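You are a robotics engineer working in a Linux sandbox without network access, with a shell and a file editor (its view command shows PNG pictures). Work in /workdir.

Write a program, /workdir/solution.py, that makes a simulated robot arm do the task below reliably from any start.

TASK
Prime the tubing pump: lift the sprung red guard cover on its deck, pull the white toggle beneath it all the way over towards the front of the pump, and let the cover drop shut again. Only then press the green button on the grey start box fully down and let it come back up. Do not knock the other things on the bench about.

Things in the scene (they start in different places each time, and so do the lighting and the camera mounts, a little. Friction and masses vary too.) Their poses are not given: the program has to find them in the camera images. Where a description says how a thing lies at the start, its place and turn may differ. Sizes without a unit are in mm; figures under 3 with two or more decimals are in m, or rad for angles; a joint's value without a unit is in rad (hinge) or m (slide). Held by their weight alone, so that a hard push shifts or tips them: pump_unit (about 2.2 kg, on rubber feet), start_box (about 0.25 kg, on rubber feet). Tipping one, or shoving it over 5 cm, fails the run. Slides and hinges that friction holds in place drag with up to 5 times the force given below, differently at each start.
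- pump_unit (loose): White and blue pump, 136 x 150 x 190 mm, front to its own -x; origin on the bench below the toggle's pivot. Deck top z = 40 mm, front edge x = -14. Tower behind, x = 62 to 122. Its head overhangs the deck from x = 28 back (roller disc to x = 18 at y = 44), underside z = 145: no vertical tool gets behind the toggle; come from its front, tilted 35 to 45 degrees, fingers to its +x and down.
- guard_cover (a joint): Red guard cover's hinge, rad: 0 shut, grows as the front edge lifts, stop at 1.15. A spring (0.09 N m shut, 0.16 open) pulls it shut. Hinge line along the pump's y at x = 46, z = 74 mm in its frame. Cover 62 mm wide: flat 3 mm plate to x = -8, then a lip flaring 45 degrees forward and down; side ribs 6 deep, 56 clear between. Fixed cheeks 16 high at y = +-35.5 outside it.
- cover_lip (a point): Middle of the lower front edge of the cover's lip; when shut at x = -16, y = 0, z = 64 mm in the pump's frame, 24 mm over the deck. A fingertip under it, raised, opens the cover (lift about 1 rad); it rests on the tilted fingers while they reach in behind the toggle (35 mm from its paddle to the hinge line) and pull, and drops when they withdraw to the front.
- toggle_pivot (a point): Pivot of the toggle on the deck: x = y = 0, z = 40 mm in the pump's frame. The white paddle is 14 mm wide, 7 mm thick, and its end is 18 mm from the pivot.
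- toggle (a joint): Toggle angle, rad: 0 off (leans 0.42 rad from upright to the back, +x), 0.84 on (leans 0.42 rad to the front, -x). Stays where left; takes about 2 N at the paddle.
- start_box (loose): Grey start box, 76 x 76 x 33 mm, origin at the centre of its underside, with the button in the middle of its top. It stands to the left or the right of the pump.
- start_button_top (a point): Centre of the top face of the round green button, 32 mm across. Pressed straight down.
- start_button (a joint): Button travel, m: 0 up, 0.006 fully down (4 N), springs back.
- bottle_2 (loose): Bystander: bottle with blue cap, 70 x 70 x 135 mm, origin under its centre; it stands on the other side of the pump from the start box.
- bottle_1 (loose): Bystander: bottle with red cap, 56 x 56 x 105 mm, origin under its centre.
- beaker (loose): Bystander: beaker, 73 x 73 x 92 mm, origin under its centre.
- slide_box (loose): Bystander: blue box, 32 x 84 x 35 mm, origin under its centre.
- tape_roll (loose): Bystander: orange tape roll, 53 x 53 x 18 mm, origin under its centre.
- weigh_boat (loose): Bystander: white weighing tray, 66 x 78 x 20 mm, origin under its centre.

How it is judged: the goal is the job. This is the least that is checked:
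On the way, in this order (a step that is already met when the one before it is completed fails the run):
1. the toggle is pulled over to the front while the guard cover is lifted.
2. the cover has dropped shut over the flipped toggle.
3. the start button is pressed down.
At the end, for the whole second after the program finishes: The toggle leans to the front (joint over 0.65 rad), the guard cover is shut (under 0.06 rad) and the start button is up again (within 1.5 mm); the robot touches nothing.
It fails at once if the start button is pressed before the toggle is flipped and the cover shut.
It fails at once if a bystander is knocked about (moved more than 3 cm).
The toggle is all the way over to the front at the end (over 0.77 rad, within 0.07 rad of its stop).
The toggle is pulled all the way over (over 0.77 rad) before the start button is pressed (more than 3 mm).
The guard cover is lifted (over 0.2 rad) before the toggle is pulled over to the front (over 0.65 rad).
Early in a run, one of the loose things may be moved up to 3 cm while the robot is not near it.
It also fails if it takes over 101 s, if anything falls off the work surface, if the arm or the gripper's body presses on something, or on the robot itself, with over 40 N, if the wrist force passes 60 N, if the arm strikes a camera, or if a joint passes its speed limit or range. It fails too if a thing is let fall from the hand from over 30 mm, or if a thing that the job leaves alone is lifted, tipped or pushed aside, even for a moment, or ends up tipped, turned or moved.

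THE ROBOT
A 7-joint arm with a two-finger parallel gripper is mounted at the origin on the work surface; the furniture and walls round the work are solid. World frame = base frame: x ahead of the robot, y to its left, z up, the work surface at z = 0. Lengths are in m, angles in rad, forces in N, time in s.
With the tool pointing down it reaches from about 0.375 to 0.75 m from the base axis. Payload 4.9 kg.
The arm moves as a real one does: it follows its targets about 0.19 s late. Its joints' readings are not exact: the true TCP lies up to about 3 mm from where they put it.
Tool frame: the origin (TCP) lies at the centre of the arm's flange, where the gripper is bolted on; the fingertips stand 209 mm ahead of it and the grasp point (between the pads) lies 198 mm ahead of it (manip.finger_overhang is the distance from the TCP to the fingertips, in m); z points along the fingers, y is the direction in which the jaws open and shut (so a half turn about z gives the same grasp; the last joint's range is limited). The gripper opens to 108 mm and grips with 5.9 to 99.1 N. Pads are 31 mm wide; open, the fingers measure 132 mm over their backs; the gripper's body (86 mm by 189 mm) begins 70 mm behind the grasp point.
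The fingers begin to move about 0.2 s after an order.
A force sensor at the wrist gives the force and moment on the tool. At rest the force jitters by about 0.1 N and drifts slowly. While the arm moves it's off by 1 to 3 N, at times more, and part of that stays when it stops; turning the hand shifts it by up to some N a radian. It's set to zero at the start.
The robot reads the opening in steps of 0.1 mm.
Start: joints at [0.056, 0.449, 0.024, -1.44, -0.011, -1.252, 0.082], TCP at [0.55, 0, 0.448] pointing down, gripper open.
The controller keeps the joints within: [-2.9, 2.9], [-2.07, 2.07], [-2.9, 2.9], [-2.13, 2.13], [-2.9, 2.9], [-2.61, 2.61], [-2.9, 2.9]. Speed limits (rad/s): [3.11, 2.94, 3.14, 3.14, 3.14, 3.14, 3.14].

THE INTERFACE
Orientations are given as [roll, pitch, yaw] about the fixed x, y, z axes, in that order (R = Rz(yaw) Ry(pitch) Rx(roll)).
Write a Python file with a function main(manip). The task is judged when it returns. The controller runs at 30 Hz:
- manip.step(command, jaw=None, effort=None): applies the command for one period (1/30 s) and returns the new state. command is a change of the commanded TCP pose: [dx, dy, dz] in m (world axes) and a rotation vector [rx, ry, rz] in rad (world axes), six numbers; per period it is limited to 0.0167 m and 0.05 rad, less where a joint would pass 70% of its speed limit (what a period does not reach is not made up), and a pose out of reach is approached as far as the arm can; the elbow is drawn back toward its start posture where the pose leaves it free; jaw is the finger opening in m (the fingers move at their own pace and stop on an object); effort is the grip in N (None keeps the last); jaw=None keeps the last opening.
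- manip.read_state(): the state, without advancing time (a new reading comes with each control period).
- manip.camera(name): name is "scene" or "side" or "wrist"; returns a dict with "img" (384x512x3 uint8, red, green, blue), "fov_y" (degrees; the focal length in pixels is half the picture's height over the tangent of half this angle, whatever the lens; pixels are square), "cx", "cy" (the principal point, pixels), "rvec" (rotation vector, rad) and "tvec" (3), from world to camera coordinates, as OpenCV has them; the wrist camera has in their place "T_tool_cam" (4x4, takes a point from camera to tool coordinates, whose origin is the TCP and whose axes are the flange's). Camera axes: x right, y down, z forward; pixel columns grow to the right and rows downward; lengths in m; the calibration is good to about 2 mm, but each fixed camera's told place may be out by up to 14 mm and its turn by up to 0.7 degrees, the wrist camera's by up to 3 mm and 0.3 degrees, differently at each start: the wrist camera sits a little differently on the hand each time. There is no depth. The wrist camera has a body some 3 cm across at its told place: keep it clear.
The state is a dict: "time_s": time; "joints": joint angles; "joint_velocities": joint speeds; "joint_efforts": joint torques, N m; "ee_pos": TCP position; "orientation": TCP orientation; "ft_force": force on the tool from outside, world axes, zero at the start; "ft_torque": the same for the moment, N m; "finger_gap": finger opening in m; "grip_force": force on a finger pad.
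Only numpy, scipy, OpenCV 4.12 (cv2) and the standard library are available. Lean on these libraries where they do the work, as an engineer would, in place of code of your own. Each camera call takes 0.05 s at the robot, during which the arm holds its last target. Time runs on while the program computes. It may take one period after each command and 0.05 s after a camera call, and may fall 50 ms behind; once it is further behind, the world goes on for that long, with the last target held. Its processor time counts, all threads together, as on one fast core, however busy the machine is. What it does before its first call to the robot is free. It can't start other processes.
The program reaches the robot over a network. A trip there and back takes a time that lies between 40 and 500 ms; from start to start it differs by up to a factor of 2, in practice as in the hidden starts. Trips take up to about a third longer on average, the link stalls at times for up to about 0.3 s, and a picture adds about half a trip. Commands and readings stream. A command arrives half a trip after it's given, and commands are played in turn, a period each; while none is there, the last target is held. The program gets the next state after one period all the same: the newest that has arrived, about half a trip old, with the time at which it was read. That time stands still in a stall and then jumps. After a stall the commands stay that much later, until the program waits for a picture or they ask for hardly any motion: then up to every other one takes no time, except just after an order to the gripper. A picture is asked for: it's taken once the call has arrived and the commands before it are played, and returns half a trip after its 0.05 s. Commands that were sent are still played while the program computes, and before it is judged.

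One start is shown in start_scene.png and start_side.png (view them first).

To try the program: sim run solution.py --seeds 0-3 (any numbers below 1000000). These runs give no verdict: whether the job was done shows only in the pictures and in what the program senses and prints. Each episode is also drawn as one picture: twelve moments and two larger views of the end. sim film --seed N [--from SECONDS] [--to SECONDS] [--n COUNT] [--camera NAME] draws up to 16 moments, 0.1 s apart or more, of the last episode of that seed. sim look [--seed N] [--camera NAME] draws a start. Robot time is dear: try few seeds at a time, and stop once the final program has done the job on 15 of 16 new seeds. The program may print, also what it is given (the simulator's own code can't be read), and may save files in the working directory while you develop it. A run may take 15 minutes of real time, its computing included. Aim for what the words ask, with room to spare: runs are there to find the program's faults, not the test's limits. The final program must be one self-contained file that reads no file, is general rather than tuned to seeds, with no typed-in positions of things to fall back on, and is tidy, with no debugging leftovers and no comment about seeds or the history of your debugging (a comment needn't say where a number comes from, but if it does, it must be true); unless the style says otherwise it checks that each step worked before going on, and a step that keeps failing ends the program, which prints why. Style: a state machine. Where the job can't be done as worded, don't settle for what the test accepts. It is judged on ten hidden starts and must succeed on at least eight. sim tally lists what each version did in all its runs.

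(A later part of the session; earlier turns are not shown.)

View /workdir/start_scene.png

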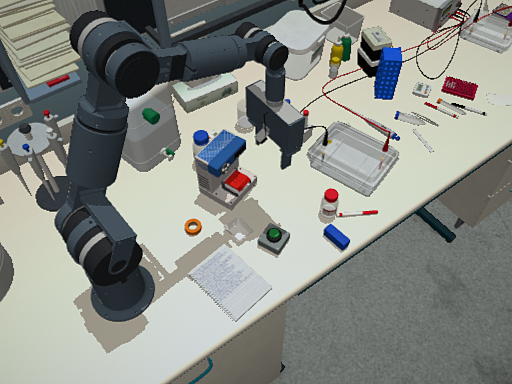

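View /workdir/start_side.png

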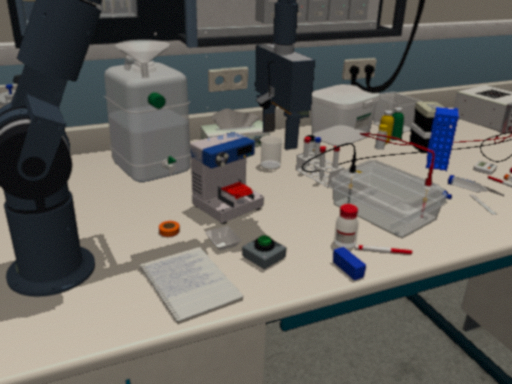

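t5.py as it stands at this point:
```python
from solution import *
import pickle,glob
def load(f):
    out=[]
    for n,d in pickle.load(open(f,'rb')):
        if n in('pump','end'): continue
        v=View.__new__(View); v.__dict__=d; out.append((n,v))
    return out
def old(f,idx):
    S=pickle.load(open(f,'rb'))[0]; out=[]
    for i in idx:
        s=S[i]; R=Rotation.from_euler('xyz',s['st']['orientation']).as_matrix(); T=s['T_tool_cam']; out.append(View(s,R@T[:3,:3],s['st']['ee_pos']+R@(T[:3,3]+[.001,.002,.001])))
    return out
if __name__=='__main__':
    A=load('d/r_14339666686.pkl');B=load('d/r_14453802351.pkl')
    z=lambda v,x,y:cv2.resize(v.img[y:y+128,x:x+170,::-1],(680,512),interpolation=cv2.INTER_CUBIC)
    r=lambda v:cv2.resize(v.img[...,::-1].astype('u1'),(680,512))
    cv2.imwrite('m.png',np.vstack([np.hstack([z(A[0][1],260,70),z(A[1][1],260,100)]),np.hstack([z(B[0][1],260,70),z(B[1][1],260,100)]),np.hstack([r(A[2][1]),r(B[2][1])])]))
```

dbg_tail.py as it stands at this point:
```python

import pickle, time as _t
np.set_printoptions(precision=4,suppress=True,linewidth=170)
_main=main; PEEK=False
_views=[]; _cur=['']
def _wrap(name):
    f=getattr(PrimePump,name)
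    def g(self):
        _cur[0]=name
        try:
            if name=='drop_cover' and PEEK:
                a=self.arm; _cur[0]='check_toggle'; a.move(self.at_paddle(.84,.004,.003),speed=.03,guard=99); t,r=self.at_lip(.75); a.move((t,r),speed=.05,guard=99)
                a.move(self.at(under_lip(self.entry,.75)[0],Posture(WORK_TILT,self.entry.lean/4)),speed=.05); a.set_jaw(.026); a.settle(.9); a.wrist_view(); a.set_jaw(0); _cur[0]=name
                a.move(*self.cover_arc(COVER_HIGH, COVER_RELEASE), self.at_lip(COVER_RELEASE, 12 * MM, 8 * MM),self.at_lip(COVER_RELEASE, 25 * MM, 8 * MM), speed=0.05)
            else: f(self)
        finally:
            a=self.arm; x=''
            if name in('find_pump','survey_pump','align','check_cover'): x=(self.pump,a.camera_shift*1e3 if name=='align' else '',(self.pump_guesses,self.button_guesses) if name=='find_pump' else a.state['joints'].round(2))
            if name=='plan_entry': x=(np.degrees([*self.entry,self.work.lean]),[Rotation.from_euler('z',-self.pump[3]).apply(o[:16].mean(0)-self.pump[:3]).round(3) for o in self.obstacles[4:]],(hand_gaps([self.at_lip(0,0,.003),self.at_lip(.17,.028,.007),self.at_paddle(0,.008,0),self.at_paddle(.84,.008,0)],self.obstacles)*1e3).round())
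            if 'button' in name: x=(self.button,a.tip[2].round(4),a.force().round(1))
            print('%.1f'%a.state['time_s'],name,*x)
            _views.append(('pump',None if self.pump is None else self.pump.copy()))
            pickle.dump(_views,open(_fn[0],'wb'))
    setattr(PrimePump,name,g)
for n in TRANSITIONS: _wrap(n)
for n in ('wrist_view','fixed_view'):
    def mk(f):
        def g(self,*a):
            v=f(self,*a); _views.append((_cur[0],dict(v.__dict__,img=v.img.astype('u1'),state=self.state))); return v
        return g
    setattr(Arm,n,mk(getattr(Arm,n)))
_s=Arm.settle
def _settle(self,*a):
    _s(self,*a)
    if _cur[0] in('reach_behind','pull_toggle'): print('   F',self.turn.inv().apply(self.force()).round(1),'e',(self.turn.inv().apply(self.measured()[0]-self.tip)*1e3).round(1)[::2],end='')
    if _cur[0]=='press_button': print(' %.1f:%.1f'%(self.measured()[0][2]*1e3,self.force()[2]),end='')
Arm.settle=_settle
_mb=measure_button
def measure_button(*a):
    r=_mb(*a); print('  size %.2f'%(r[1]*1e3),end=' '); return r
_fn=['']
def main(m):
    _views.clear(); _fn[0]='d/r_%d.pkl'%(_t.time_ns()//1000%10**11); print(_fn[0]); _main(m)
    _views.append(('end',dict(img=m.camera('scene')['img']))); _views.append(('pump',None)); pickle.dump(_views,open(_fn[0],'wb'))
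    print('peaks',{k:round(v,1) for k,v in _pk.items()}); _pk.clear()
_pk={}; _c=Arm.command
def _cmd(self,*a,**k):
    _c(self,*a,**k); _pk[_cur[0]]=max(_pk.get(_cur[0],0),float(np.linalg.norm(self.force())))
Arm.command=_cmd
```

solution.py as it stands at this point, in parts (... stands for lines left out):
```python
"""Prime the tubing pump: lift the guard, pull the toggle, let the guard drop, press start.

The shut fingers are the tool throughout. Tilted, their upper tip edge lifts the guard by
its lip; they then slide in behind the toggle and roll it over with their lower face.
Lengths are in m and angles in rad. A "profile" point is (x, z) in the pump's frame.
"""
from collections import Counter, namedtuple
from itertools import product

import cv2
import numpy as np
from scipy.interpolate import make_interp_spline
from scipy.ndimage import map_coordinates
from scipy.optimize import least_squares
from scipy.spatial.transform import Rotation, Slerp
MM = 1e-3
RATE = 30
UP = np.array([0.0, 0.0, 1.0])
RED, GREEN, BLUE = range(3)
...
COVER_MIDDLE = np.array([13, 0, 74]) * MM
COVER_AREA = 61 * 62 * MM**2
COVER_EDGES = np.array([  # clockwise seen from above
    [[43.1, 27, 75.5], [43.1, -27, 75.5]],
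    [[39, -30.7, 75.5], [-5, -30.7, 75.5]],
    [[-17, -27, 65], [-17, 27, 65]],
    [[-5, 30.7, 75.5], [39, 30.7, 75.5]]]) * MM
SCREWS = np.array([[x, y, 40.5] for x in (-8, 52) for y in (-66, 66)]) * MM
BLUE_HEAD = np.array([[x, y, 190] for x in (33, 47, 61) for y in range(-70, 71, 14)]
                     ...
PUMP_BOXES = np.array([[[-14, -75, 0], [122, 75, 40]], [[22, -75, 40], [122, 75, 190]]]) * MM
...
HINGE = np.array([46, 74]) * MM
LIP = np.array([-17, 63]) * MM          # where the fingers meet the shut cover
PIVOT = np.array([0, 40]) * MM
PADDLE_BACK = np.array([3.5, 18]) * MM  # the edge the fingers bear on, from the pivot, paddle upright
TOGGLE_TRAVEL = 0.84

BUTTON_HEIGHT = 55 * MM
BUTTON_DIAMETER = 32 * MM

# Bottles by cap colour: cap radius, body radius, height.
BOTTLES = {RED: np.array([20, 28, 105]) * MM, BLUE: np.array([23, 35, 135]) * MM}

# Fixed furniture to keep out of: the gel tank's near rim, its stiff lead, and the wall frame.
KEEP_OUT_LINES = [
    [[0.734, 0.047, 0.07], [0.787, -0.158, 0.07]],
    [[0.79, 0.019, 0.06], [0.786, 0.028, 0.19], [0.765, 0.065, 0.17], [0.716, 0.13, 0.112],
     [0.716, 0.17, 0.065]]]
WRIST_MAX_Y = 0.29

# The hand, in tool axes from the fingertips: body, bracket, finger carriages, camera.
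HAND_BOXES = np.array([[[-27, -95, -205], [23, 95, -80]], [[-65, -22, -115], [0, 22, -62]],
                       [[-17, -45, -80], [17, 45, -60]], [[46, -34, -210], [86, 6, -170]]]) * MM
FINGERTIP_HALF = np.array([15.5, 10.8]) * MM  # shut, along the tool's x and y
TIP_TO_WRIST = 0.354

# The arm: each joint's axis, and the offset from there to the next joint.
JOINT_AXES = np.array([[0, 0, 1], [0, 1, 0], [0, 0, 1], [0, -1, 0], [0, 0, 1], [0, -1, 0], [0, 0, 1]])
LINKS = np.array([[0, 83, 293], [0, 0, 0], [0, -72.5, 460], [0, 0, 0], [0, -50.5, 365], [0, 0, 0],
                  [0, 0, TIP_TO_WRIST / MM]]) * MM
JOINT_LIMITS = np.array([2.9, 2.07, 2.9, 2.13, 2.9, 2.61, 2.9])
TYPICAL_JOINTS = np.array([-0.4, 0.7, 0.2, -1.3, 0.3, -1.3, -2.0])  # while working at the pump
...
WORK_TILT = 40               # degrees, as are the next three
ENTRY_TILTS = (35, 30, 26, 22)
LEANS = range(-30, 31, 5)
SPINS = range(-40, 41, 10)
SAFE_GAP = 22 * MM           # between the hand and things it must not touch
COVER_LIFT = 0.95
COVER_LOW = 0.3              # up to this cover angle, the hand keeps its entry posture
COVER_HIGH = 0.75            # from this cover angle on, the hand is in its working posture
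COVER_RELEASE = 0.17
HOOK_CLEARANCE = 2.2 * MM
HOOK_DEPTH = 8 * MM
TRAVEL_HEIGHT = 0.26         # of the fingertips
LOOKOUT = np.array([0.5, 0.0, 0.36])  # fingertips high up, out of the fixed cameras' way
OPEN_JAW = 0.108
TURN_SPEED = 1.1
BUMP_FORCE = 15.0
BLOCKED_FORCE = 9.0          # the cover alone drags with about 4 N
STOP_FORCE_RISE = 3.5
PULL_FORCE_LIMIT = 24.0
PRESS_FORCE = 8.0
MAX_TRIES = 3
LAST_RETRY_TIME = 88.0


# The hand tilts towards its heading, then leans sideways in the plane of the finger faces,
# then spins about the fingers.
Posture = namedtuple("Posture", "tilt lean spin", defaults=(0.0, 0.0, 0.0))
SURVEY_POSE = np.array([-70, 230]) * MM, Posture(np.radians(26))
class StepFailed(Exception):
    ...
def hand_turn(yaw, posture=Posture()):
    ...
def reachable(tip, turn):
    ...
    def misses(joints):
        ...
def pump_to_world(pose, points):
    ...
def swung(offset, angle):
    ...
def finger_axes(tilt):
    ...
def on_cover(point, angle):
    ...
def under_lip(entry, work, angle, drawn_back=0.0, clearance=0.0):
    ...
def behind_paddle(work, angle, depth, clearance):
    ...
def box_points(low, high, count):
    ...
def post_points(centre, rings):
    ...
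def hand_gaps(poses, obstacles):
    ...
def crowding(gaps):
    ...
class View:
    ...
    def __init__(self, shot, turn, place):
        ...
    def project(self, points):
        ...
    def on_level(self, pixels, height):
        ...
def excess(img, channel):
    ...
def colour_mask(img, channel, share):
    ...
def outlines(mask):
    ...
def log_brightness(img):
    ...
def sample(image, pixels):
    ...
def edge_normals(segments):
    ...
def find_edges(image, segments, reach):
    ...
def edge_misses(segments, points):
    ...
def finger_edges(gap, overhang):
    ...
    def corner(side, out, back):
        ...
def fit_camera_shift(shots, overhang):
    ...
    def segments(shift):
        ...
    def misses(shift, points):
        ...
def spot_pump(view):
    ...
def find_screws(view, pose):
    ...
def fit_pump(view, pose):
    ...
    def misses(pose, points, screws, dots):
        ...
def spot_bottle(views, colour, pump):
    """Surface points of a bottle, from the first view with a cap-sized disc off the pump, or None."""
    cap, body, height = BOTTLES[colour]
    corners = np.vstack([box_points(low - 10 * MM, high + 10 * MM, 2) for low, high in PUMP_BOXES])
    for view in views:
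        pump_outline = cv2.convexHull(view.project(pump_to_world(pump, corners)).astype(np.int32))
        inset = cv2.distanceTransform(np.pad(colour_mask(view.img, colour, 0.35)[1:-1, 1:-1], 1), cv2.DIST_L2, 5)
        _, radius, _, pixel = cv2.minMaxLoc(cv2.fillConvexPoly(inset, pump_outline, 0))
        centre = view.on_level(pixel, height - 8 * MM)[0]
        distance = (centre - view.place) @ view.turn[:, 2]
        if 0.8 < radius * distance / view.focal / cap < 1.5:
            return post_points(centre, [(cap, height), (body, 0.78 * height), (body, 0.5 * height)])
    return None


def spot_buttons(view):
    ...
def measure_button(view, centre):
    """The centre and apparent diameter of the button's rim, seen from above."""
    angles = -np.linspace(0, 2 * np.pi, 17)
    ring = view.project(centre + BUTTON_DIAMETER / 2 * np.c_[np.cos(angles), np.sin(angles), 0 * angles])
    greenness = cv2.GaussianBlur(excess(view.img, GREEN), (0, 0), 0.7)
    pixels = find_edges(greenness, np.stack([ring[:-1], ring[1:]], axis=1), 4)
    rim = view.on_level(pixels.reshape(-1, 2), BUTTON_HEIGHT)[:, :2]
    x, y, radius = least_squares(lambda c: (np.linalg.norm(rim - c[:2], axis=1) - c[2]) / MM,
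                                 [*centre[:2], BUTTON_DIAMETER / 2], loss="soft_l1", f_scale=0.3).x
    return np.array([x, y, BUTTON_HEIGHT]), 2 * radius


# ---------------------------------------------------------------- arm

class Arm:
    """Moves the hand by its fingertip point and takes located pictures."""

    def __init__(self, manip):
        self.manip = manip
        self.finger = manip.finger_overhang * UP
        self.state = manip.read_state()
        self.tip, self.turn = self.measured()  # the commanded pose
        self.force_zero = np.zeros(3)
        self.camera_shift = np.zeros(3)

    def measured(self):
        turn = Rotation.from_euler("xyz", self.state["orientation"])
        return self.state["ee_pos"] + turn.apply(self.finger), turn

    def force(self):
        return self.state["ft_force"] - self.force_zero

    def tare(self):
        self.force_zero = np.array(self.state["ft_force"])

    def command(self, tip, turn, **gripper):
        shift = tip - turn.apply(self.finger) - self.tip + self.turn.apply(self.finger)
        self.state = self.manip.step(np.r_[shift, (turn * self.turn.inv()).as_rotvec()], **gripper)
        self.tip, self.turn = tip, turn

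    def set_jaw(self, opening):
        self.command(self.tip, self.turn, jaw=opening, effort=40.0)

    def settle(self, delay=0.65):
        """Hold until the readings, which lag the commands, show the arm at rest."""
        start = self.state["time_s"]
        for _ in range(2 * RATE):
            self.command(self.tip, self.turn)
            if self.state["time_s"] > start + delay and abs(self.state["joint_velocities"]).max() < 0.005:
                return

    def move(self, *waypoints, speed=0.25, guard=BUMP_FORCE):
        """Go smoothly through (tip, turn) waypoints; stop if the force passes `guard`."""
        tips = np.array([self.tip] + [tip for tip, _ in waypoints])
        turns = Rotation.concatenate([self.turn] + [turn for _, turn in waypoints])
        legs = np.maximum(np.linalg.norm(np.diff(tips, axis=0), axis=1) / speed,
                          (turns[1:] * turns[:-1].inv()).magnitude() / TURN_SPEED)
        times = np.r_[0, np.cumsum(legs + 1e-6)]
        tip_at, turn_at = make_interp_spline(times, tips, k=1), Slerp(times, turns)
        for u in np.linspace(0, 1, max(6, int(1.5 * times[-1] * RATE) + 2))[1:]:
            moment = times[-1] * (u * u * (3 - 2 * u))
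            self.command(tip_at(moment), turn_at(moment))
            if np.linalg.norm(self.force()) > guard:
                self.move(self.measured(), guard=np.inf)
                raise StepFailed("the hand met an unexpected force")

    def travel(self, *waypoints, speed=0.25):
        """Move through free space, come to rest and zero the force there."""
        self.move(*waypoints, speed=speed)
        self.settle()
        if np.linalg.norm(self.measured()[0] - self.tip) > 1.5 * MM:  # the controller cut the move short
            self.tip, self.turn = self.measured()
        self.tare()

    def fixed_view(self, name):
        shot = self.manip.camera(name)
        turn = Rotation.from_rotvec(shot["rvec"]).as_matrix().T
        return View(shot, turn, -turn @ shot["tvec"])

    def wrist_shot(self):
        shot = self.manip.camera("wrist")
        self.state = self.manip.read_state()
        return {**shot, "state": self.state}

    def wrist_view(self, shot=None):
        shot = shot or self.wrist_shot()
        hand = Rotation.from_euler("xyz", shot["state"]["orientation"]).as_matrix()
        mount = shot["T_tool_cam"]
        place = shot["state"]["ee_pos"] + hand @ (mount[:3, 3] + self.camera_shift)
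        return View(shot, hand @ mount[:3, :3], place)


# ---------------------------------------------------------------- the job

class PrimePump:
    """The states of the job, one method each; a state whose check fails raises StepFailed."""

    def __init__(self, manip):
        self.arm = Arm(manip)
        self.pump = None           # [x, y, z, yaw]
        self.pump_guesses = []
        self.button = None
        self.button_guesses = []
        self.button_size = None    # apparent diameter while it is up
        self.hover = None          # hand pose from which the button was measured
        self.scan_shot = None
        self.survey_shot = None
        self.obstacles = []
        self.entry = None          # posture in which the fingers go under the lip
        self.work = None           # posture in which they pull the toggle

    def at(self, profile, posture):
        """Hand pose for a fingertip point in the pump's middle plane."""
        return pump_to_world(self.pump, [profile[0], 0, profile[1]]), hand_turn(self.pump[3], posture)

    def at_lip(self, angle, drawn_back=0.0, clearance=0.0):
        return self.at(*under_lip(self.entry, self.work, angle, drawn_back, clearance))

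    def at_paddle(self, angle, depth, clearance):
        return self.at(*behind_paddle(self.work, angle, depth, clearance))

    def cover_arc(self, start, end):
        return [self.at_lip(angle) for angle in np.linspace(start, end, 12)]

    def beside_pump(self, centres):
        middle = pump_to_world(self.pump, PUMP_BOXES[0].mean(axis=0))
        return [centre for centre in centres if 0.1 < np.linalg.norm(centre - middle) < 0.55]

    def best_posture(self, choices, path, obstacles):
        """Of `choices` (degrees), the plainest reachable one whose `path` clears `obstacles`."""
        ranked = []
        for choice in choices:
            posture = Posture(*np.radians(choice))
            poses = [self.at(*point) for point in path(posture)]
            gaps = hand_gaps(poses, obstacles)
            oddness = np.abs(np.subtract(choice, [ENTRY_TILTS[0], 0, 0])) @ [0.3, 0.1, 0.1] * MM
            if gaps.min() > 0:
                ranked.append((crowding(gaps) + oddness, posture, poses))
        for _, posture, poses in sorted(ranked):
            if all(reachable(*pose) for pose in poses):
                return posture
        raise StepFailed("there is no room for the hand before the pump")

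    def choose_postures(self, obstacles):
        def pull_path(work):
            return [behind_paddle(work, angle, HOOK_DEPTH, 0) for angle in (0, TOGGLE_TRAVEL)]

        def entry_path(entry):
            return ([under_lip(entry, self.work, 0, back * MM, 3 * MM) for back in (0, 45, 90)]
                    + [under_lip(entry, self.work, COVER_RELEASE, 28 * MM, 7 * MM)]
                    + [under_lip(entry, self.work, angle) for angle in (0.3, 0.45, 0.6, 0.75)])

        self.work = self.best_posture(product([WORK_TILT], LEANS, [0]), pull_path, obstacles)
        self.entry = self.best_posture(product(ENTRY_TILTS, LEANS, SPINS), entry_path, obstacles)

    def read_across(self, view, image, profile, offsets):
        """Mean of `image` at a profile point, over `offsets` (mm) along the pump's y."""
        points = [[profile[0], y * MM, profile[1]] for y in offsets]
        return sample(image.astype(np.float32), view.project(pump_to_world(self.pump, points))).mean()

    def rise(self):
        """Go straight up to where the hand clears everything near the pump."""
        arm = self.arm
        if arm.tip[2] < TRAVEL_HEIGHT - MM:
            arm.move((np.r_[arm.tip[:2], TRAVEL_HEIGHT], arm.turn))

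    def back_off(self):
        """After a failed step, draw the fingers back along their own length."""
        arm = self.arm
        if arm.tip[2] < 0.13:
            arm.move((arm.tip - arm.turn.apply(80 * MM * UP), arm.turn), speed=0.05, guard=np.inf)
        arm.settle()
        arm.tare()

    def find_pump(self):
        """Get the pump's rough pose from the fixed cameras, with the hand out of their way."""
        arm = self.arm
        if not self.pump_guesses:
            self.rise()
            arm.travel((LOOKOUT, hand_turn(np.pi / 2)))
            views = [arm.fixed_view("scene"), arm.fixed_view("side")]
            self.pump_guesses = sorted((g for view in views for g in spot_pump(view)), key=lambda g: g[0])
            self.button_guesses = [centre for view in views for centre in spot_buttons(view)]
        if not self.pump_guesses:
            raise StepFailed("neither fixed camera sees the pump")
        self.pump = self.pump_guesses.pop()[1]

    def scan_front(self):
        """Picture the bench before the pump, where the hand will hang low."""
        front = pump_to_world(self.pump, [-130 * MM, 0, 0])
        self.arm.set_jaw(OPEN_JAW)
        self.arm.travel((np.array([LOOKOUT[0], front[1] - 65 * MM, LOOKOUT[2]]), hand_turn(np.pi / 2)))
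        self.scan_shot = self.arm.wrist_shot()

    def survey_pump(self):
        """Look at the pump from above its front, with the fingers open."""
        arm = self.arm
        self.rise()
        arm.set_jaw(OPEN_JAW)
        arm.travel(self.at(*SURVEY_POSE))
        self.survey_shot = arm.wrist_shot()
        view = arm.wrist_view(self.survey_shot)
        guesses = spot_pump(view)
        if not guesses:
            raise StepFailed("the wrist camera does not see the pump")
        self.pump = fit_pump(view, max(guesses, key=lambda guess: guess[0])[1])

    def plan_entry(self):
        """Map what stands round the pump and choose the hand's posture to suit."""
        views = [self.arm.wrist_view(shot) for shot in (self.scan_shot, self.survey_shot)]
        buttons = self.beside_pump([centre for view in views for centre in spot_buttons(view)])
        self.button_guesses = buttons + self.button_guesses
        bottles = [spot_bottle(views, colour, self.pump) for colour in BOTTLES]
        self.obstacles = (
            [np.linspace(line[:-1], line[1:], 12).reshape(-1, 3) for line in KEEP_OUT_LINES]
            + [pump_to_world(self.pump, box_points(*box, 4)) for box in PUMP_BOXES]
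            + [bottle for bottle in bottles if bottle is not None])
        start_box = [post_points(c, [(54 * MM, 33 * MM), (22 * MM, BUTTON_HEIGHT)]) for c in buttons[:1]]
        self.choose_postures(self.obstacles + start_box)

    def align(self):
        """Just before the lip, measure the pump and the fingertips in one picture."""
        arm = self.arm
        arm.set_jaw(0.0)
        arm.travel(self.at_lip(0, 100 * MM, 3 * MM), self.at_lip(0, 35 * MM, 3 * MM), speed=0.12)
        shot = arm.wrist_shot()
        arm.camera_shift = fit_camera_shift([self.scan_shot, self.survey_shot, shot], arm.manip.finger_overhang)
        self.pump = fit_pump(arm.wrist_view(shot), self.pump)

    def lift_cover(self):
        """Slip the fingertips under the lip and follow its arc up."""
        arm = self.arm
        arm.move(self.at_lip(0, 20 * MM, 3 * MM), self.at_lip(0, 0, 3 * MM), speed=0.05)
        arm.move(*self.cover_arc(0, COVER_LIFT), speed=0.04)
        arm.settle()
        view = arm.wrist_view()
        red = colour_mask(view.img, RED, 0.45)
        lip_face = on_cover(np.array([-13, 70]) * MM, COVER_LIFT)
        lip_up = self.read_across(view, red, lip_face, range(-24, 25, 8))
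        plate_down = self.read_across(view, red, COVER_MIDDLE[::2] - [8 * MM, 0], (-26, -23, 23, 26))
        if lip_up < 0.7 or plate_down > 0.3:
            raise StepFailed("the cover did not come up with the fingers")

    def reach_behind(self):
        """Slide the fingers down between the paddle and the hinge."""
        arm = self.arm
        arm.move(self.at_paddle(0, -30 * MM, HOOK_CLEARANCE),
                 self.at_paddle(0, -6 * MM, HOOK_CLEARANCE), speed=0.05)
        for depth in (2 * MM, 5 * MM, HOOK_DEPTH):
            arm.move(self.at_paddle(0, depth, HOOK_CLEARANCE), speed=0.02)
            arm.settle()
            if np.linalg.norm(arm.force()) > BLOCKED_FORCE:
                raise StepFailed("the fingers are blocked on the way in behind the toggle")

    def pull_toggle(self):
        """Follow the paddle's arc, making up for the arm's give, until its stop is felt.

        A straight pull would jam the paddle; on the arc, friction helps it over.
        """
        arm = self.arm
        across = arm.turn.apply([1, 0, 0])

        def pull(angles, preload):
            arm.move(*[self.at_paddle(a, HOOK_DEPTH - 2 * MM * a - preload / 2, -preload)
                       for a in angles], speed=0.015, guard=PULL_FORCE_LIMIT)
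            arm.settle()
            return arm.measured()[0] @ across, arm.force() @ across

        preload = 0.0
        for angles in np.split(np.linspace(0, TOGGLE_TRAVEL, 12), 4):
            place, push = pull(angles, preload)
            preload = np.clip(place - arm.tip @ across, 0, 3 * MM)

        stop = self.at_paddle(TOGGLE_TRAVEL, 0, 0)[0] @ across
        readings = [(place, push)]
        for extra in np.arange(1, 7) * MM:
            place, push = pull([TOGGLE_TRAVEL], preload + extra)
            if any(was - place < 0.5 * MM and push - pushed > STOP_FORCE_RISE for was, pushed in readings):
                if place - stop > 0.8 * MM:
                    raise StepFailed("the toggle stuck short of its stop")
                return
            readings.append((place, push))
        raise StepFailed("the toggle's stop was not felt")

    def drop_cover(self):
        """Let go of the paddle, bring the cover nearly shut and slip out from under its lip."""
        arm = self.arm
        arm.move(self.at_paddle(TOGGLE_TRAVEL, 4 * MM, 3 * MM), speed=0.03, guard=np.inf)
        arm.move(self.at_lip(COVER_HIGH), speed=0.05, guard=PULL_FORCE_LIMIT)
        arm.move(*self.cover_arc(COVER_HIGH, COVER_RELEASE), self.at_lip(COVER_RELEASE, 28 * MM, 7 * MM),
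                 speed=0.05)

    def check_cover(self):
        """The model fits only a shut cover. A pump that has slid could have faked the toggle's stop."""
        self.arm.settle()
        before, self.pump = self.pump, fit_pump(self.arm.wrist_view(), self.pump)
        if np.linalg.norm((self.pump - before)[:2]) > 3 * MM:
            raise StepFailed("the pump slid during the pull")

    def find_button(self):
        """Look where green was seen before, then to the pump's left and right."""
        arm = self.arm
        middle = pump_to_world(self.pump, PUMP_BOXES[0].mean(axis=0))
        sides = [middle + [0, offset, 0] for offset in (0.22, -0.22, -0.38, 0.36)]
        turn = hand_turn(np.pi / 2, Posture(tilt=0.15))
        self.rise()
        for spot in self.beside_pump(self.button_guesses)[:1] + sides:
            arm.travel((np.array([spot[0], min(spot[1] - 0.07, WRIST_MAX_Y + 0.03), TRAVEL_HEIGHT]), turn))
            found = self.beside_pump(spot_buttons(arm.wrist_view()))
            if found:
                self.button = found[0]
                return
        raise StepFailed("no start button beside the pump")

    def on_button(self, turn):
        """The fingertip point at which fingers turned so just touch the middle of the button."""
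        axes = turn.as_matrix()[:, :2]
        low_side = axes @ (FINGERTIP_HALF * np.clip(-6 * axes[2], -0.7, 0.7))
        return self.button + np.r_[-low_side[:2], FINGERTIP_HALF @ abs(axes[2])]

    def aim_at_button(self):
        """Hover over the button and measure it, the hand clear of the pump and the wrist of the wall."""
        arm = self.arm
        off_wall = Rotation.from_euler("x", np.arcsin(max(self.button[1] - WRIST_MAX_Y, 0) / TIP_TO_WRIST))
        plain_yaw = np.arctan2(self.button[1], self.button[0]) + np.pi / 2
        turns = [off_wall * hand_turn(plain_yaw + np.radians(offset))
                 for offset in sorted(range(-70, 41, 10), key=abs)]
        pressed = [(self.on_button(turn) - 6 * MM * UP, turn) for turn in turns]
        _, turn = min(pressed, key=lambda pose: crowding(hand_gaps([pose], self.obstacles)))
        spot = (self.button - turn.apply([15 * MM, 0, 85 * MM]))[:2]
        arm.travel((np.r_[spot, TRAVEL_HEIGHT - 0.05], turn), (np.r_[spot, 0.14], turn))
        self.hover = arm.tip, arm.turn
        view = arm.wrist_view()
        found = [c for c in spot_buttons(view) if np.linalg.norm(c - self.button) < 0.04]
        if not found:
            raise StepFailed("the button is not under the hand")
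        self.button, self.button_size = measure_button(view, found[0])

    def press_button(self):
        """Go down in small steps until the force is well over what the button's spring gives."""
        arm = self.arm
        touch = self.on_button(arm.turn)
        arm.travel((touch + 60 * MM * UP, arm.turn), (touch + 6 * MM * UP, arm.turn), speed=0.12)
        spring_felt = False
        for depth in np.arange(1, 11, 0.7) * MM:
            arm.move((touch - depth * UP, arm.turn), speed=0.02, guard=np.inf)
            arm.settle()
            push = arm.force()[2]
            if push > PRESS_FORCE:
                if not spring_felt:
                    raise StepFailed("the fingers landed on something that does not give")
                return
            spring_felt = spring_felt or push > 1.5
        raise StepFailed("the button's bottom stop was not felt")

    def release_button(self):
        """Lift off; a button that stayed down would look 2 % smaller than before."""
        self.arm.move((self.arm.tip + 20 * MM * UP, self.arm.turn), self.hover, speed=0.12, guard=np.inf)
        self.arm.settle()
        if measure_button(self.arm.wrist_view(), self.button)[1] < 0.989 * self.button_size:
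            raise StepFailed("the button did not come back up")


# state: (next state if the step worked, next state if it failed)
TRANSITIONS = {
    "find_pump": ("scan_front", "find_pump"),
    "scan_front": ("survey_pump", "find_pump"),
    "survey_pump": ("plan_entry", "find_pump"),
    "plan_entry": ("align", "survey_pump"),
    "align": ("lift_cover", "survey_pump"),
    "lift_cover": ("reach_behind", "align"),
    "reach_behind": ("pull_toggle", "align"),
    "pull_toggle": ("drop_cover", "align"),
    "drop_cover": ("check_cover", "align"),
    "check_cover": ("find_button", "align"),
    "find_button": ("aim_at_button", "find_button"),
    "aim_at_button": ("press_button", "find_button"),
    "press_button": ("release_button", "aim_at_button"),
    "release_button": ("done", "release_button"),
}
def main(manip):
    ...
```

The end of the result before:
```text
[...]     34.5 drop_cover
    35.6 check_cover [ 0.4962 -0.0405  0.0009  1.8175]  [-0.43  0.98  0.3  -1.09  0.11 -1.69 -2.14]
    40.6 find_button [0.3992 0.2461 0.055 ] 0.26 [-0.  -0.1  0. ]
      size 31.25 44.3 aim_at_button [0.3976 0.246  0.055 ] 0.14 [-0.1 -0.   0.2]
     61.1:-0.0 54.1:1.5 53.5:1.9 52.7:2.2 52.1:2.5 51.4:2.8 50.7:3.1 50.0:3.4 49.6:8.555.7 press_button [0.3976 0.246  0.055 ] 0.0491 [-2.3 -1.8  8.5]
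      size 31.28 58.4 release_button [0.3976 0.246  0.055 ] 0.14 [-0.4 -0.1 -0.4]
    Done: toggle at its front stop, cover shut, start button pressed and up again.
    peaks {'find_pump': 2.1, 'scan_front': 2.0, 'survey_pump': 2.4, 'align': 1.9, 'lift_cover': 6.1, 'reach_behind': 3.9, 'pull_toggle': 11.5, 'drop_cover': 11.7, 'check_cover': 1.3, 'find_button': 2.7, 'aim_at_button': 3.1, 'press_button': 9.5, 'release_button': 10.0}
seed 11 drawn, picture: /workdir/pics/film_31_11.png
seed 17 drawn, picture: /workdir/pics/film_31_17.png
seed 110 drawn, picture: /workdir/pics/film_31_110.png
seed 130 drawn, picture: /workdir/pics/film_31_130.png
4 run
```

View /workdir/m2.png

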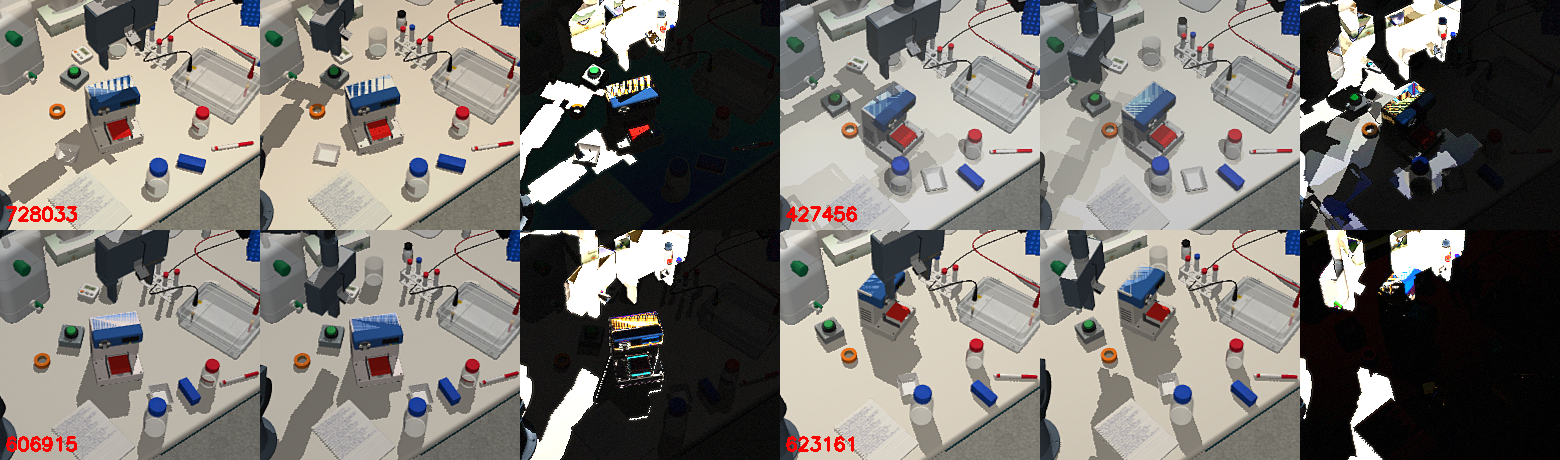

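```bash
cd /workdir; cat > t13.py <<'E'
from t5 import *
out=[]
P=np.array([[.336,.315,.268],[.325,.36,.268],[.24,.335,.3],[.43,.39,.3],[.43,.39,.1],[.38,.30,.09],[.37,.36,.09]])
for f in ('d/r_17055623161.pkl','d/r_17054728033.pkl','d/r_17055427456.pkl'):
    r=[]
    for n,v in load(f):
        if n in('find_button','aim_at_button'):
            im=v.img[:290,:,::-1].copy()
            for i,p in enumerate(v.project(P)): cv2.circle(im,tuple(int(x) for x in p),3,(0,0,255),-1); cv2.putText(im,str(i),tuple(int(x) for x in p),0,.5,(0,0,255))
            r.append(im)
    out.append(np.vstack(r[-2:]))
cv2.imwrite('m.png',np.hstack(out))
E
python3 t13.py
```

View /workdir/m.png

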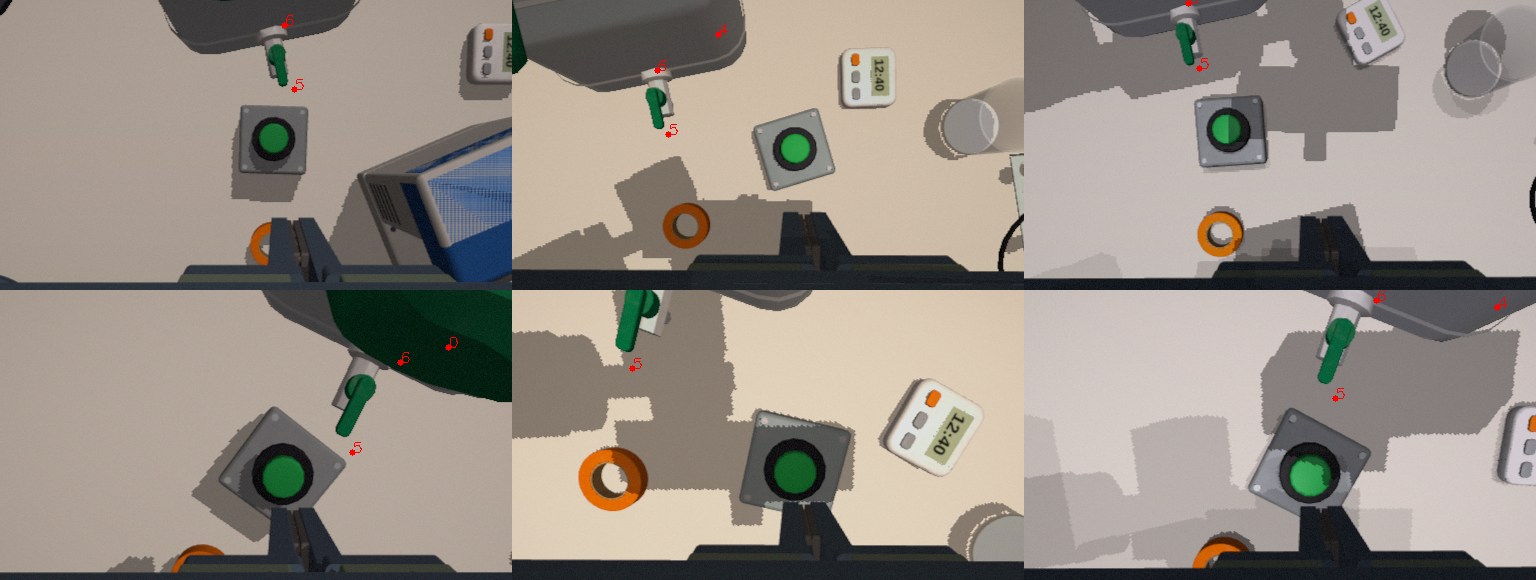

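```bash
cd /workdir; python3 - <<'E'
s=open('solution.py').read()
def rep(a,b):
    global s
    assert s.count(a)==1,a; s=s.replace(a,b)
def span(a,b,new):
    global s
    i=s.index(a); j=s.index(b,i); s=s[:i]+new+s[j:]
span("# Fixed furniture","\n# The hand, in",'''# Fixed furniture to keep out of, as lines in the world frame.
KEEP_OUT_LINES = {
    "gel tank rim": [[0.734, 0.047, 0.07], [0.787, -0.158, 0.07]],
    "gel tank lead": [[0.79, 0.019, 0.06], [0.786, 0.028, 0.19], [0.765, 0.065, 0.17],
                      [0.716, 0.13, 0.112], [0.716, 0.17, 0.065]],
    "carboy front and cap": [[0.25, 0.335, 0.25], [0.308, 0.35, 0.25], [0.318, 0.309, 0.25],
                             [0.355, 0.318, 0.25], [0.346, 0.36, 0.25], [0.445, 0.385, 0.25]],
    "carboy tap": [[0.37, 0.36, 0.095], [0.375, 0.305, 0.095]]}
WRIST_MAX_Y = 0.29  # keeps the wrist off the frame on the wall
''')
rep("for line in KEEP_OUT_LINES]","for line in KEEP_OUT_LINES.values()]")
rep("STOP_FORCE_RISE = 3.5\n","STOP_FORCE_RISE = 3.0        # at the toggle's stop, the force rises by this much ...\nSTOP_STIFFNESS = 4.0 / MM    # ... and this steeply\n")
rep("np.arange(1, 7) * MM","np.arange(1, 6) * 0.9 * MM")
rep("            if any(was - place < 0.5 * MM and push - pushed > STOP_FORCE_RISE for was, pushed in readings):\n",
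"            if any(push - old_push > max(STOP_FORCE_RISE, STOP_STIFFNESS * (old_place - place))\n                   for old_place, old_push in readings):\n")
span("    def aim_at_button(","        spot = (self.button",'''    def pressing_turn(self):
        """The most upright hand orientation that has room all the way down to the button."""
        least_slant = np.arcsin(max(self.button[1] - WRIST_MAX_Y, 0) / TIP_TO_WRIST)
        plain_yaw = np.arctan2(self.button[1], self.button[0]) + np.pi / 2
        ranked = []
        for slant, swing in np.radians(list(product((0, 5, 10), range(-70, 41, 10)))):
            turn = Rotation.from_euler("x", least_slant + slant) * hand_turn(plain_yaw + swing)
            poses = [(self.on_button(turn) + height * MM * UP, turn) for height in (-6, 25, 55, 85)]
            oddness = np.degrees(0.4 * slant + 0.05 * abs(swing)) * MM
            ranked.append((crowding(hand_gaps(poses, self.obstacles)) + oddness, turn))
        return min(ranked, key=lambda entry: entry[0])[1]

    def aim_at_button(self):
        """Hover where the camera sees the whole button past the fingertips, and measure it."""
        arm = self.arm
        turn = self.pressing_turn()
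''')
rep('''The shut fingers are the tool throughout.''','''The program is a state machine (see TRANSITIONS). The pump, the button and the bottles are
found in the pictures; the wrist camera is calibrated on the fingertips as it goes.
The shut fingers are the tool throughout.''')
rep('''        arm.camera_shift = fit_camera_shift([self.scan_shot, self.survey_shot, shot], arm.manip.finger_overhang)
''','''        shots = [self.scan_shot, self.survey_shot, shot]
        arm.camera_shift = fit_camera_shift(shots, arm.manip.finger_overhang)
''')
rep('''        inset = cv2.distanceTransform(np.pad(colour_mask(view.img, colour, 0.35)[1:-1, 1:-1], 1), cv2.DIST_L2, 5)
''','''        mask = np.pad(colour_mask(view.img, colour, 0.35)[1:-1, 1:-1], 1)
        inset = cv2.distanceTransform(mask, cv2.DIST_L2, 5)
''')
rep("PRESS_FORCE = 8.0","PRESS_FORCE = 7.5")
rep("box_points(*box, 4)","box_points(*box, 5)")
open('solution.py','w').write(s)
E
sed -i 's/obstacles\[4:\]/obstacles[6:]/' dbg_tail.py
cat > t14.py <<'E'
from solution import *
j=PrimePump.__new__(PrimePump)
for p,b in [((.5757,.1357,1.97),(.359,.257)),((.4963,-.04,1.82),(.398,.246)),((.528,.111,1.887),(.492,.315)),((.489,.141,1.618),(.554,.384)),((.5,.07,1.6),(.42,.29)),((.58,0,1.12),(.53,-.15))]:
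    j.pump=np.array([*p[:2],0,p[2]]); j.button=np.r_[b,.055]
    j.obstacles=[np.linspace(l[:-1], l[1:], 12).reshape(-1, 3) for l in KEEP_OUT_LINES.values()]+[pump_to_world(j.pump, box_points(*x, 5)) for x in PUMP_BOXES]
    t=j.pressing_turn(); print(t.as_euler('xyz',degrees=True).round(),(hand_gaps([(j.on_button(t)+h*MM*UP,t) for h in range(-6,150,5)],j.obstacles)*1e3).round())
E
python3 t14.py; mv d/r_* d/old; cat solution.py dbg_tail.py > dbg.py; sim run dbg.py --seeds 11,110 | cut -c1-330; python3 -m pyflakes solution.py; awk 'length>110' solution.py; sed -n '1,/^def excess/p' solution.py
```

```text
[176.  -3. 146.] [366. 282.  14.  19.  69.  37.]
[180.   0. 162.] [316. 261.  23.  23.  89.  63.]
[-179.   -4.   83.] [212. 146.  18.  34.  63.  20.]
[173. -14. 116.] [312. 198.  27.  84.  53.  24.]
[177. -10. 105.] [253. 170.  15.  18.  55.  22.]
[-180.    0.   74.] [116. 174. 298. 310. 108.  81.]
seed 11: ran (63.34 s, 0.39 s of it while the program computed)
  peaks (forces smoothed over 0.04 s; joint_speed as a share of its limit): {'wrist_N': 11.14, 'joint_speed': 0.33}
  printed:
    d/r_17242143130.pkl
    4.1 find_pump [ 0.4319 -0.0448  0.      1.2043]  ([(np.float32(0.8380473), array([ 0.4565, -0.0223,  0.    ,  1.2566]))], [array([0.3852, 0.177 , 0.055 ]), array([0.409 , 0.2041, 0.055 ])])
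    9.6 scan_front
    13.5 survey_pump [ 0.4538 -0.0377 -0.0007  1.1649]  [-0.55  0.26 -0.   -1.79  0.48 -1.22 -1.95]
    13.5 plan_entry [30.  0.  0.  0.] [array([-0.058, -0.277,  0.106]), array([-0.18 , -0.07 ,  0.136])] [153. 185. 222. 203.  48.  15. 154.  23.]
    17.4 align [ 0.4525 -0.036   0.0009  1.1627] [ 2.1921 -1.0187 -0.378 ] [-0.58  0.52  0.08 -1.95  0.66 -0.85 -2.17]
    22.5 lift_cover
       F [-3.1 -0.  -1.8] e [ 0.4 -0.1]   F [-2.4  0.2 -2.2] e [ 0.  -0.3]   F [-2.6  0.3 -2.1] e [-0.1 -0.4]26.8 reach_behind
       F [-0.7 -0.5  2.4] e [0.4 0.3]   F [ 3.8 -0.2  4.7] e [1.2 0.2]   F [ 5.  -0.2  2.8] e [1.4 0.1]   F [ 3.1 -0.5  5.2] e [ 1.4 -0.4]   F [4.8 0.3 6.4] e [ 1.8 -0.3]   F [7.5 0.9 8.3] e [ 2.6 -0.1]33.2 pull_toggle
    36.5 drop_cover
    37.9 check_cover [ 0.4524 -0.0359  0.001   1.163 ]  [-0.57  0.52  0.06 -1.95  0.67 -0.86 -2.17]
    42.9 find_button [0.4108 0.1917 0.055 ] 0.26 [-0.  -0.1  0.1]
      size 31.15 46.8 aim_at_button [0.4091 0.1924 0.055 ] 0.14 [ 0.1  0.  -0. ]
     61.2:0.8 54.1:1.5 53.5:1.9 52.8:2.1 52.1:2.5 51.4:2.9 50.7:3.0 50.0:3.4 49.6:9.058.2 press_button [0.4091 0.1924 0.055 ] 0.0491 [-2.4 -1.2  9. ]
      size 31.22 61.2 release_button [0.4091 0.1924 0.055 ] 0.14 [ 0.1 -0.2 -0.1]
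    Done: toggle at its front stop, cover shut, start button pressed and up again.
    peaks {'find_pump': 1.9, 'scan_front': 2.1, 'survey_pump': 1.9, 'align': 1.7, 'lift_cover': 6.3, 'reach_behind': 4.1, 'pull_toggle': 11.2, 'drop_cover': 11.4, 'check_cover': 1.3, 'find_button': 2.5, 'aim_at_button': 2.3, 'press_button': 9.4, 'release_button': 10.0}
seed 110: ran (59.52 s, 0.37 s of it while the program computed)
  peaks (forces smoothed over 0.04 s; joint_speed as a share of its limit): {'wrist_N': 13.23, 'joint_speed': 0.33}
  printed:
    d/r_17242143191.pkl
    4.2 find_pump [0.5766 0.1157 0.     2.0944]  ([(np.float32(0.46386114), array([0.5768, 0.128 , 0.    , 1.7802]))], [array([0.3635, 0.2435, 0.055 ])])
    8.1 scan_front
    10.8 survey_pump [0.5767 0.1348 0.0033 1.973 ]  [-0.22  0.75  0.34 -0.97  0.18 -1.65 -2.04]
    10.8 plan_entry [35.  0.  0.  0.] [array([-0.222,  0.263,  0.132])] [ 55.  31. 209. 169.  48.  15. 133.]
    14.7 align [0.5757 0.1357 0.0019 1.9711] [ 1.5    -0.0271  1.5812] [-0.27  0.89  0.34 -1.22  0.3  -1.34 -2.1 ]
    19.3 lift_cover
       F [-2.3 -0.3 -2.7] e [ 0.1 -0.2]   F [-2.  -0.1 -2.7] e [ 0.1 -0.2]   F [-2.  -0.  -2.8] e [ 0.1 -0.2]23.5 reach_behind
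       F [-0.8  0.3  1.7] e [0.4 0.3]   F [ 0.3 -0.1  1.4] e [ 0.2 -0.3]   F [-0.5  0.6  2.4] e [ 0.  -0.1]   F [-0.4  0.3  2.4] e [ 0.2 -0.1]   F [ 2.  -0.2  3.4] e [0.6 0.1]   F [ 5.3 -0.2  5.5] e [1.3 0.4]29.8 pull_toggle
    33.1 drop_cover
    34.2 check_cover [0.5757 0.1357 0.0018 1.9706]  [-0.27  0.89  0.34 -1.22  0.3  -1.33 -2.09]
    39.2 find_button [0.36   0.2572 0.055 ] 0.26 [-0.2 -0.   0.1]
      size 31.21 43.5 aim_at_button [0.3588 0.2565 0.055 ] 0.14 [-0.2 -0.   0. ]
     62.7:0.2 55.7:1.5 55.0:1.7 54.3:2.1 53.6:2.7 52.9:3.1 52.2:3.2 51.5:3.5 50.8:4.3 50.5:12.755.4 press_button [0.3588 0.2565 0.055 ] 0.0499 [-2.2 -2.3 12.7]
      size 31.15 57.7 release_button [0.3588 0.2565 0.055 ] 0.14 [ 0.1 -0.2 -0.2]
    Done: toggle at its front stop, cover shut, start button pressed and up again.
    peaks {'find_pump': 2.3, 'scan_front': 1.4, 'survey_pump': 2.4, 'align': 1.9, 'lift_cover': 7.4, 'reach_behind': 3.8, 'pull_toggle': 7.7, 'drop_cover': 7.8, 'check_cover': 1.1, 'find_button': 2.7, 'aim_at_button': 2.2, 'press_button': 13.1, 'release_button': 13.2}
seed 11 drawn, picture: /workdir/pics/film_33_11.png
seed 110 drawn, picture: /workdir/pics/film_33_110.png
2 run
"""Prime the tubing pump: lift the guard, pull the toggle, let the guard drop, press start.

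The program is a state machine (see TRANSITIONS). The pump, the button and the bottles are
found in the pictures; the wrist camera is calibrated on the fingertips as it goes.
The shut fingers are the tool throughout. Tilted, their upper tip edge lifts the guard by
its lip; they then slide in behind the toggle and roll it over with their lower face.
Lengths are in m and angles in rad. A "profile" point is (x, z) in the pump's frame.
"""
from collections import Counter, namedtuple
from itertools import product

import cv2
import numpy as np
from scipy.interpolate import make_interp_spline
from scipy.ndimage import map_coordinates
from scipy.optimize import least_squares
from scipy.spatial.transform import Rotation, Slerp

MM = 1e-3
RATE = 30
UP = np.array([0.0, 0.0, 1.0])
RED, GREEN, BLUE = range(3)

# Pump features that the cameras see, in the pump's frame.
COVER_MIDDLE = np.array([13, 0, 74]) * MM
COVER_AREA = 61 * 62 * MM**2
COVER_EDGES = np.array([  # clockwise seen from above
    [[43.1, 27, 75.5], [43.1, -27, 75.5]],
    [[39, -30.7, 75.5], [-5, -30.7, 75.5]],
    [[-17, -27, 65], [-17, 27, 65]],
    [[-5, 30.7, 75.5], [39, 30.7, 75.5]]]) * MM
SCREWS = np.array([[x, y, 40.5] for x in (-8, 52) for y in (-66, 66)]) * MM
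BLUE_HEAD = np.array([[x, y, 190] for x in (33, 47, 61) for y in range(-70, 71, 14)]
                     + [[28, y, z] for y in (-70, -8, 4, 16, 70) for z in (157, 167, 177)]) * MM
PUMP_BOXES = np.array([[[-14, -75, 0], [122, 75, 40]], [[22, -75, 40], [122, 75, 190]]]) * MM

# The mechanism, in profile.
HINGE = np.array([46, 74]) * MM
LIP = np.array([-17, 63]) * MM          # where the fingers meet the shut cover
PIVOT = np.array([0, 40]) * MM
PADDLE_BACK = np.array([3.5, 18]) * MM  # the edge the fingers bear on, from the pivot, paddle upright
TOGGLE_TRAVEL = 0.84

BUTTON_HEIGHT = 55 * MM
BUTTON_DIAMETER = 32 * MM

# Bottles by cap colour: cap radius, body radius, height.
BOTTLES = {RED: np.array([20, 28, 105]) * MM, BLUE: np.array([23, 35, 135]) * MM}

# Fixed furniture to keep out of, as lines in the world frame.
KEEP_OUT_LINES = {
    "gel tank rim": [[0.734, 0.047, 0.07], [0.787, -0.158, 0.07]],
    "gel tank lead": [[0.79, 0.019, 0.06], [0.786, 0.028, 0.19], [0.765, 0.065, 0.17],
                      [0.716, 0.13, 0.112], [0.716, 0.17, 0.065]],
    "carboy front and cap": [[0.25, 0.335, 0.25], [0.308, 0.35, 0.25], [0.318, 0.309, 0.25],
                             [0.355, 0.318, 0.25], [0.346, 0.36, 0.25], [0.445, 0.385, 0.25]],
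    "carboy tap": [[0.37, 0.36, 0.095], [0.375, 0.305, 0.095]]}
WRIST_MAX_Y = 0.29  # keeps the wrist off the frame on the wall

# The hand, in tool axes from the fingertips: body, bracket, finger carriages, camera.
HAND_BOXES = np.array([[[-27, -95, -205], [23, 95, -80]], [[-65, -22, -115], [0, 22, -62]],
                       [[-17, -45, -80], [17, 45, -60]], [[46, -34, -210], [86, 6, -170]]]) * MM
FINGERTIP_HALF = np.array([15.5, 10.8]) * MM  # shut, along the tool's x and y
TIP_TO_WRIST = 0.354

# The arm: each joint's axis, and the offset from there to the next joint.
JOINT_AXES = np.array([[0, 0, 1], [0, 1, 0], [0, 0, 1], [0, -1, 0], [0, 0, 1], [0, -1, 0], [0, 0, 1]])
LINKS = np.array([[0, 83, 293], [0, 0, 0], [0, -72.5, 460], [0, 0, 0], [0, -50.5, 365], [0, 0, 0],
                  [0, 0, TIP_TO_WRIST / MM]]) * MM
JOINT_LIMITS = np.array([2.9, 2.07, 2.9, 2.13, 2.9, 2.61, 2.9])
TYPICAL_JOINTS = np.array([-0.4, 0.7, 0.2, -1.3, 0.3, -1.3, -2.0])  # while working at the pump

# How the job is done.
WORK_TILT = 40               # degrees, as are the next three
ENTRY_TILTS = (35, 30, 26, 22)
LEANS = range(-30, 31, 5)
SPINS = range(-40, 41, 10)
SAFE_GAP = 22 * MM           # between the hand and things it must not touch
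COVER_LIFT = 0.95
COVER_LOW = 0.3              # up to this cover angle, the hand keeps its entry posture
COVER_HIGH = 0.75            # from this cover angle on, the hand is in its working posture
COVER_RELEASE = 0.17
HOOK_CLEARANCE = 2.2 * MM
HOOK_DEPTH = 8 * MM
TRAVEL_HEIGHT = 0.26         # of the fingertips
LOOKOUT = np.array([0.5, 0.0, 0.36])  # fingertips high up, out of the fixed cameras' way
OPEN_JAW = 0.108
TURN_SPEED = 1.1
BUMP_FORCE = 15.0
BLOCKED_FORCE = 9.0          # the cover alone drags with about 4 N
STOP_FORCE_RISE = 3.0        # at the toggle's stop, the force rises by this much ...
STOP_STIFFNESS = 4.0 / MM    # ... and this steeply
PULL_FORCE_LIMIT = 24.0
PRESS_FORCE = 7.5
MAX_TRIES = 3
LAST_RETRY_TIME = 88.0


# The hand tilts towards its heading, then leans sideways in the plane of the finger faces,
# then spins about the fingers.
Posture = namedtuple("Posture", "tilt lean spin", defaults=(0.0, 0.0, 0.0))
SURVEY_POSE = np.array([-70, 230]) * MM, Posture(np.radians(26))


class StepFailed(Exception):
    """A step's check did not pass."""


# ---------------------------------------------------------------- geometry

def hand_turn(yaw, posture=Posture()):
    """The hand's orientation, fingers down and the camera towards the heading `yaw`."""
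    return (Rotation.from_euler("xyz", [np.pi + posture.lean, -posture.tilt, yaw])
            * Rotation.from_euler("z", posture.spin))


def reachable(tip, turn):
    """Whether the arm, its elbow swung as usual, reaches a hand pose clear of its joint limits."""
    wanted = turn.as_matrix() * [-1, -1, 1]

    def misses(joints):
        place, frame = np.zeros(3), np.eye(3)
        for joint, link in zip(Rotation.from_rotvec(JOINT_AXES * joints[:, None]).as_matrix(), LINKS):
            frame = frame @ joint
            place = place + frame @ link
        return np.r_[place - tip, 0.3 * (frame - wanted).ravel(), joints[2] - TYPICAL_JOINTS[2]]

    fit = least_squares(misses, TYPICAL_JOINTS, method="lm", max_nfev=80)
    return fit.cost < MM**2 and np.all(abs(fit.x) < JOINT_LIMITS - 0.08)


def pump_to_world(pose, points):
    """`pose` is the pump's [x, y, z, yaw]."""
    c, s = np.cos(pose[3]), np.sin(pose[3])
    return np.asarray(points) @ np.array([[c, s, 0], [-s, c, 0], [0, 0, 1]]) + pose[:3]


def swung(offset, angle):
    """A profile vector turned about the pump's y axis: its top goes to the back."""
    c, s = np.cos(angle), np.sin(angle)
    return np.array([[c, s], [-s, c]]) @ offset


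def finger_axes(tilt):
    """Profile directions along the fingers and across them, towards the hinge."""
    return swung([0, -1], -tilt), swung([1, 0], -tilt)


def on_cover(point, angle):
    """Where a profile point of the shut cover is when the cover is open by `angle`."""
    return HINGE + swung(point - HINGE, angle)


def under_lip(entry, work, angle, drawn_back=0.0, clearance=0.0):
    """Fingertip profile point and posture that hold the cover open by `angle`.

    The posture goes from `entry` to `work` as the cover rises.
    """
    share = np.interp(angle, [COVER_LOW, COVER_HIGH], [0, 1])
    posture = Posture(*(entry + share * np.subtract(work, entry)))
    along, across = finger_axes(posture.tilt)
    overlap = (9 + 2 * share) * MM
    half_width = FINGERTIP_HALF @ np.abs([np.cos(posture.spin), np.sin(posture.spin)])
    return on_cover(LIP, angle) + (overlap - drawn_back) * along - (half_width + clearance) * across, posture


def behind_paddle(work, angle, depth, clearance):
    """Fingertip profile point and posture that put the fingers behind the toggle at `angle`."""
    along, across = finger_axes(work.tilt)
    edge = PIVOT + swung(PADDLE_BACK, TOGGLE_TRAVEL / 2 - angle)
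    return edge + depth * along + (FINGERTIP_HALF[0] + clearance) * across, work


def box_points(low, high, count):
    return np.array(list(product(*np.linspace(low, high, count).T)))


def post_points(centre, rings):
    """Points on (radius, height) rings round an upright axis."""
    return np.array([[centre[0] + radius * np.cos(angle), centre[1] + radius * np.sin(angle), height]
                     for radius, height in rings for angle in np.arange(16) * np.pi / 8])


def hand_gaps(poses, obstacles):
    """The hand's least gap, over all `poses`, to each obstacle (a set of points); negative if they meet."""
    points = np.vstack(obstacles)
    local = np.array([(points - tip) @ turn.as_matrix() for tip, turn in poses])[:, :, None]
    beyond = abs(local - HAND_BOXES.mean(axis=1)) - np.ptp(HAND_BOXES, axis=1) / 2
    gaps = np.maximum(np.maximum(beyond[..., 0], beyond[..., 1]), beyond[..., 2]).min(axis=0).min(axis=1)
    return np.minimum.reduceat(gaps, np.cumsum([0] + [len(obstacle) for obstacle in obstacles[:-1]]))


def crowding(gaps):
    """How far `gaps` fall short of SAFE_GAP; the tightest counts most."""
    return np.linalg.norm(np.clip(SAFE_GAP - gaps, 0, None), 4)


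class View:
    """A picture with its camera's place and turn in some frame."""

    def __init__(self, shot, turn, place):
        self.img = shot["img"].astype(np.float32)
        self.focal = len(self.img) / 2 / np.tan(np.radians(shot["fov_y"]) / 2)
        self.centre = np.array([shot["cx"], shot["cy"]])
        self.turn, self.place = turn, place

    def project(self, points):
        local = (points - self.place) @ self.turn
        return self.centre + self.focal * local[..., :2] / local[..., 2:]

    def on_level(self, pixels, height):
        """Where the rays through `pixels` meet the plane z = `height`."""
        flat = (np.atleast_2d(pixels) - self.centre) / self.focal
        rays = np.c_[flat, np.ones(len(flat))] @ self.turn.T
        return self.place + rays * (height - self.place[2]) / rays[:, 2:]


# ---------------------------------------------------------------- vision

def excess(img, channel):
```

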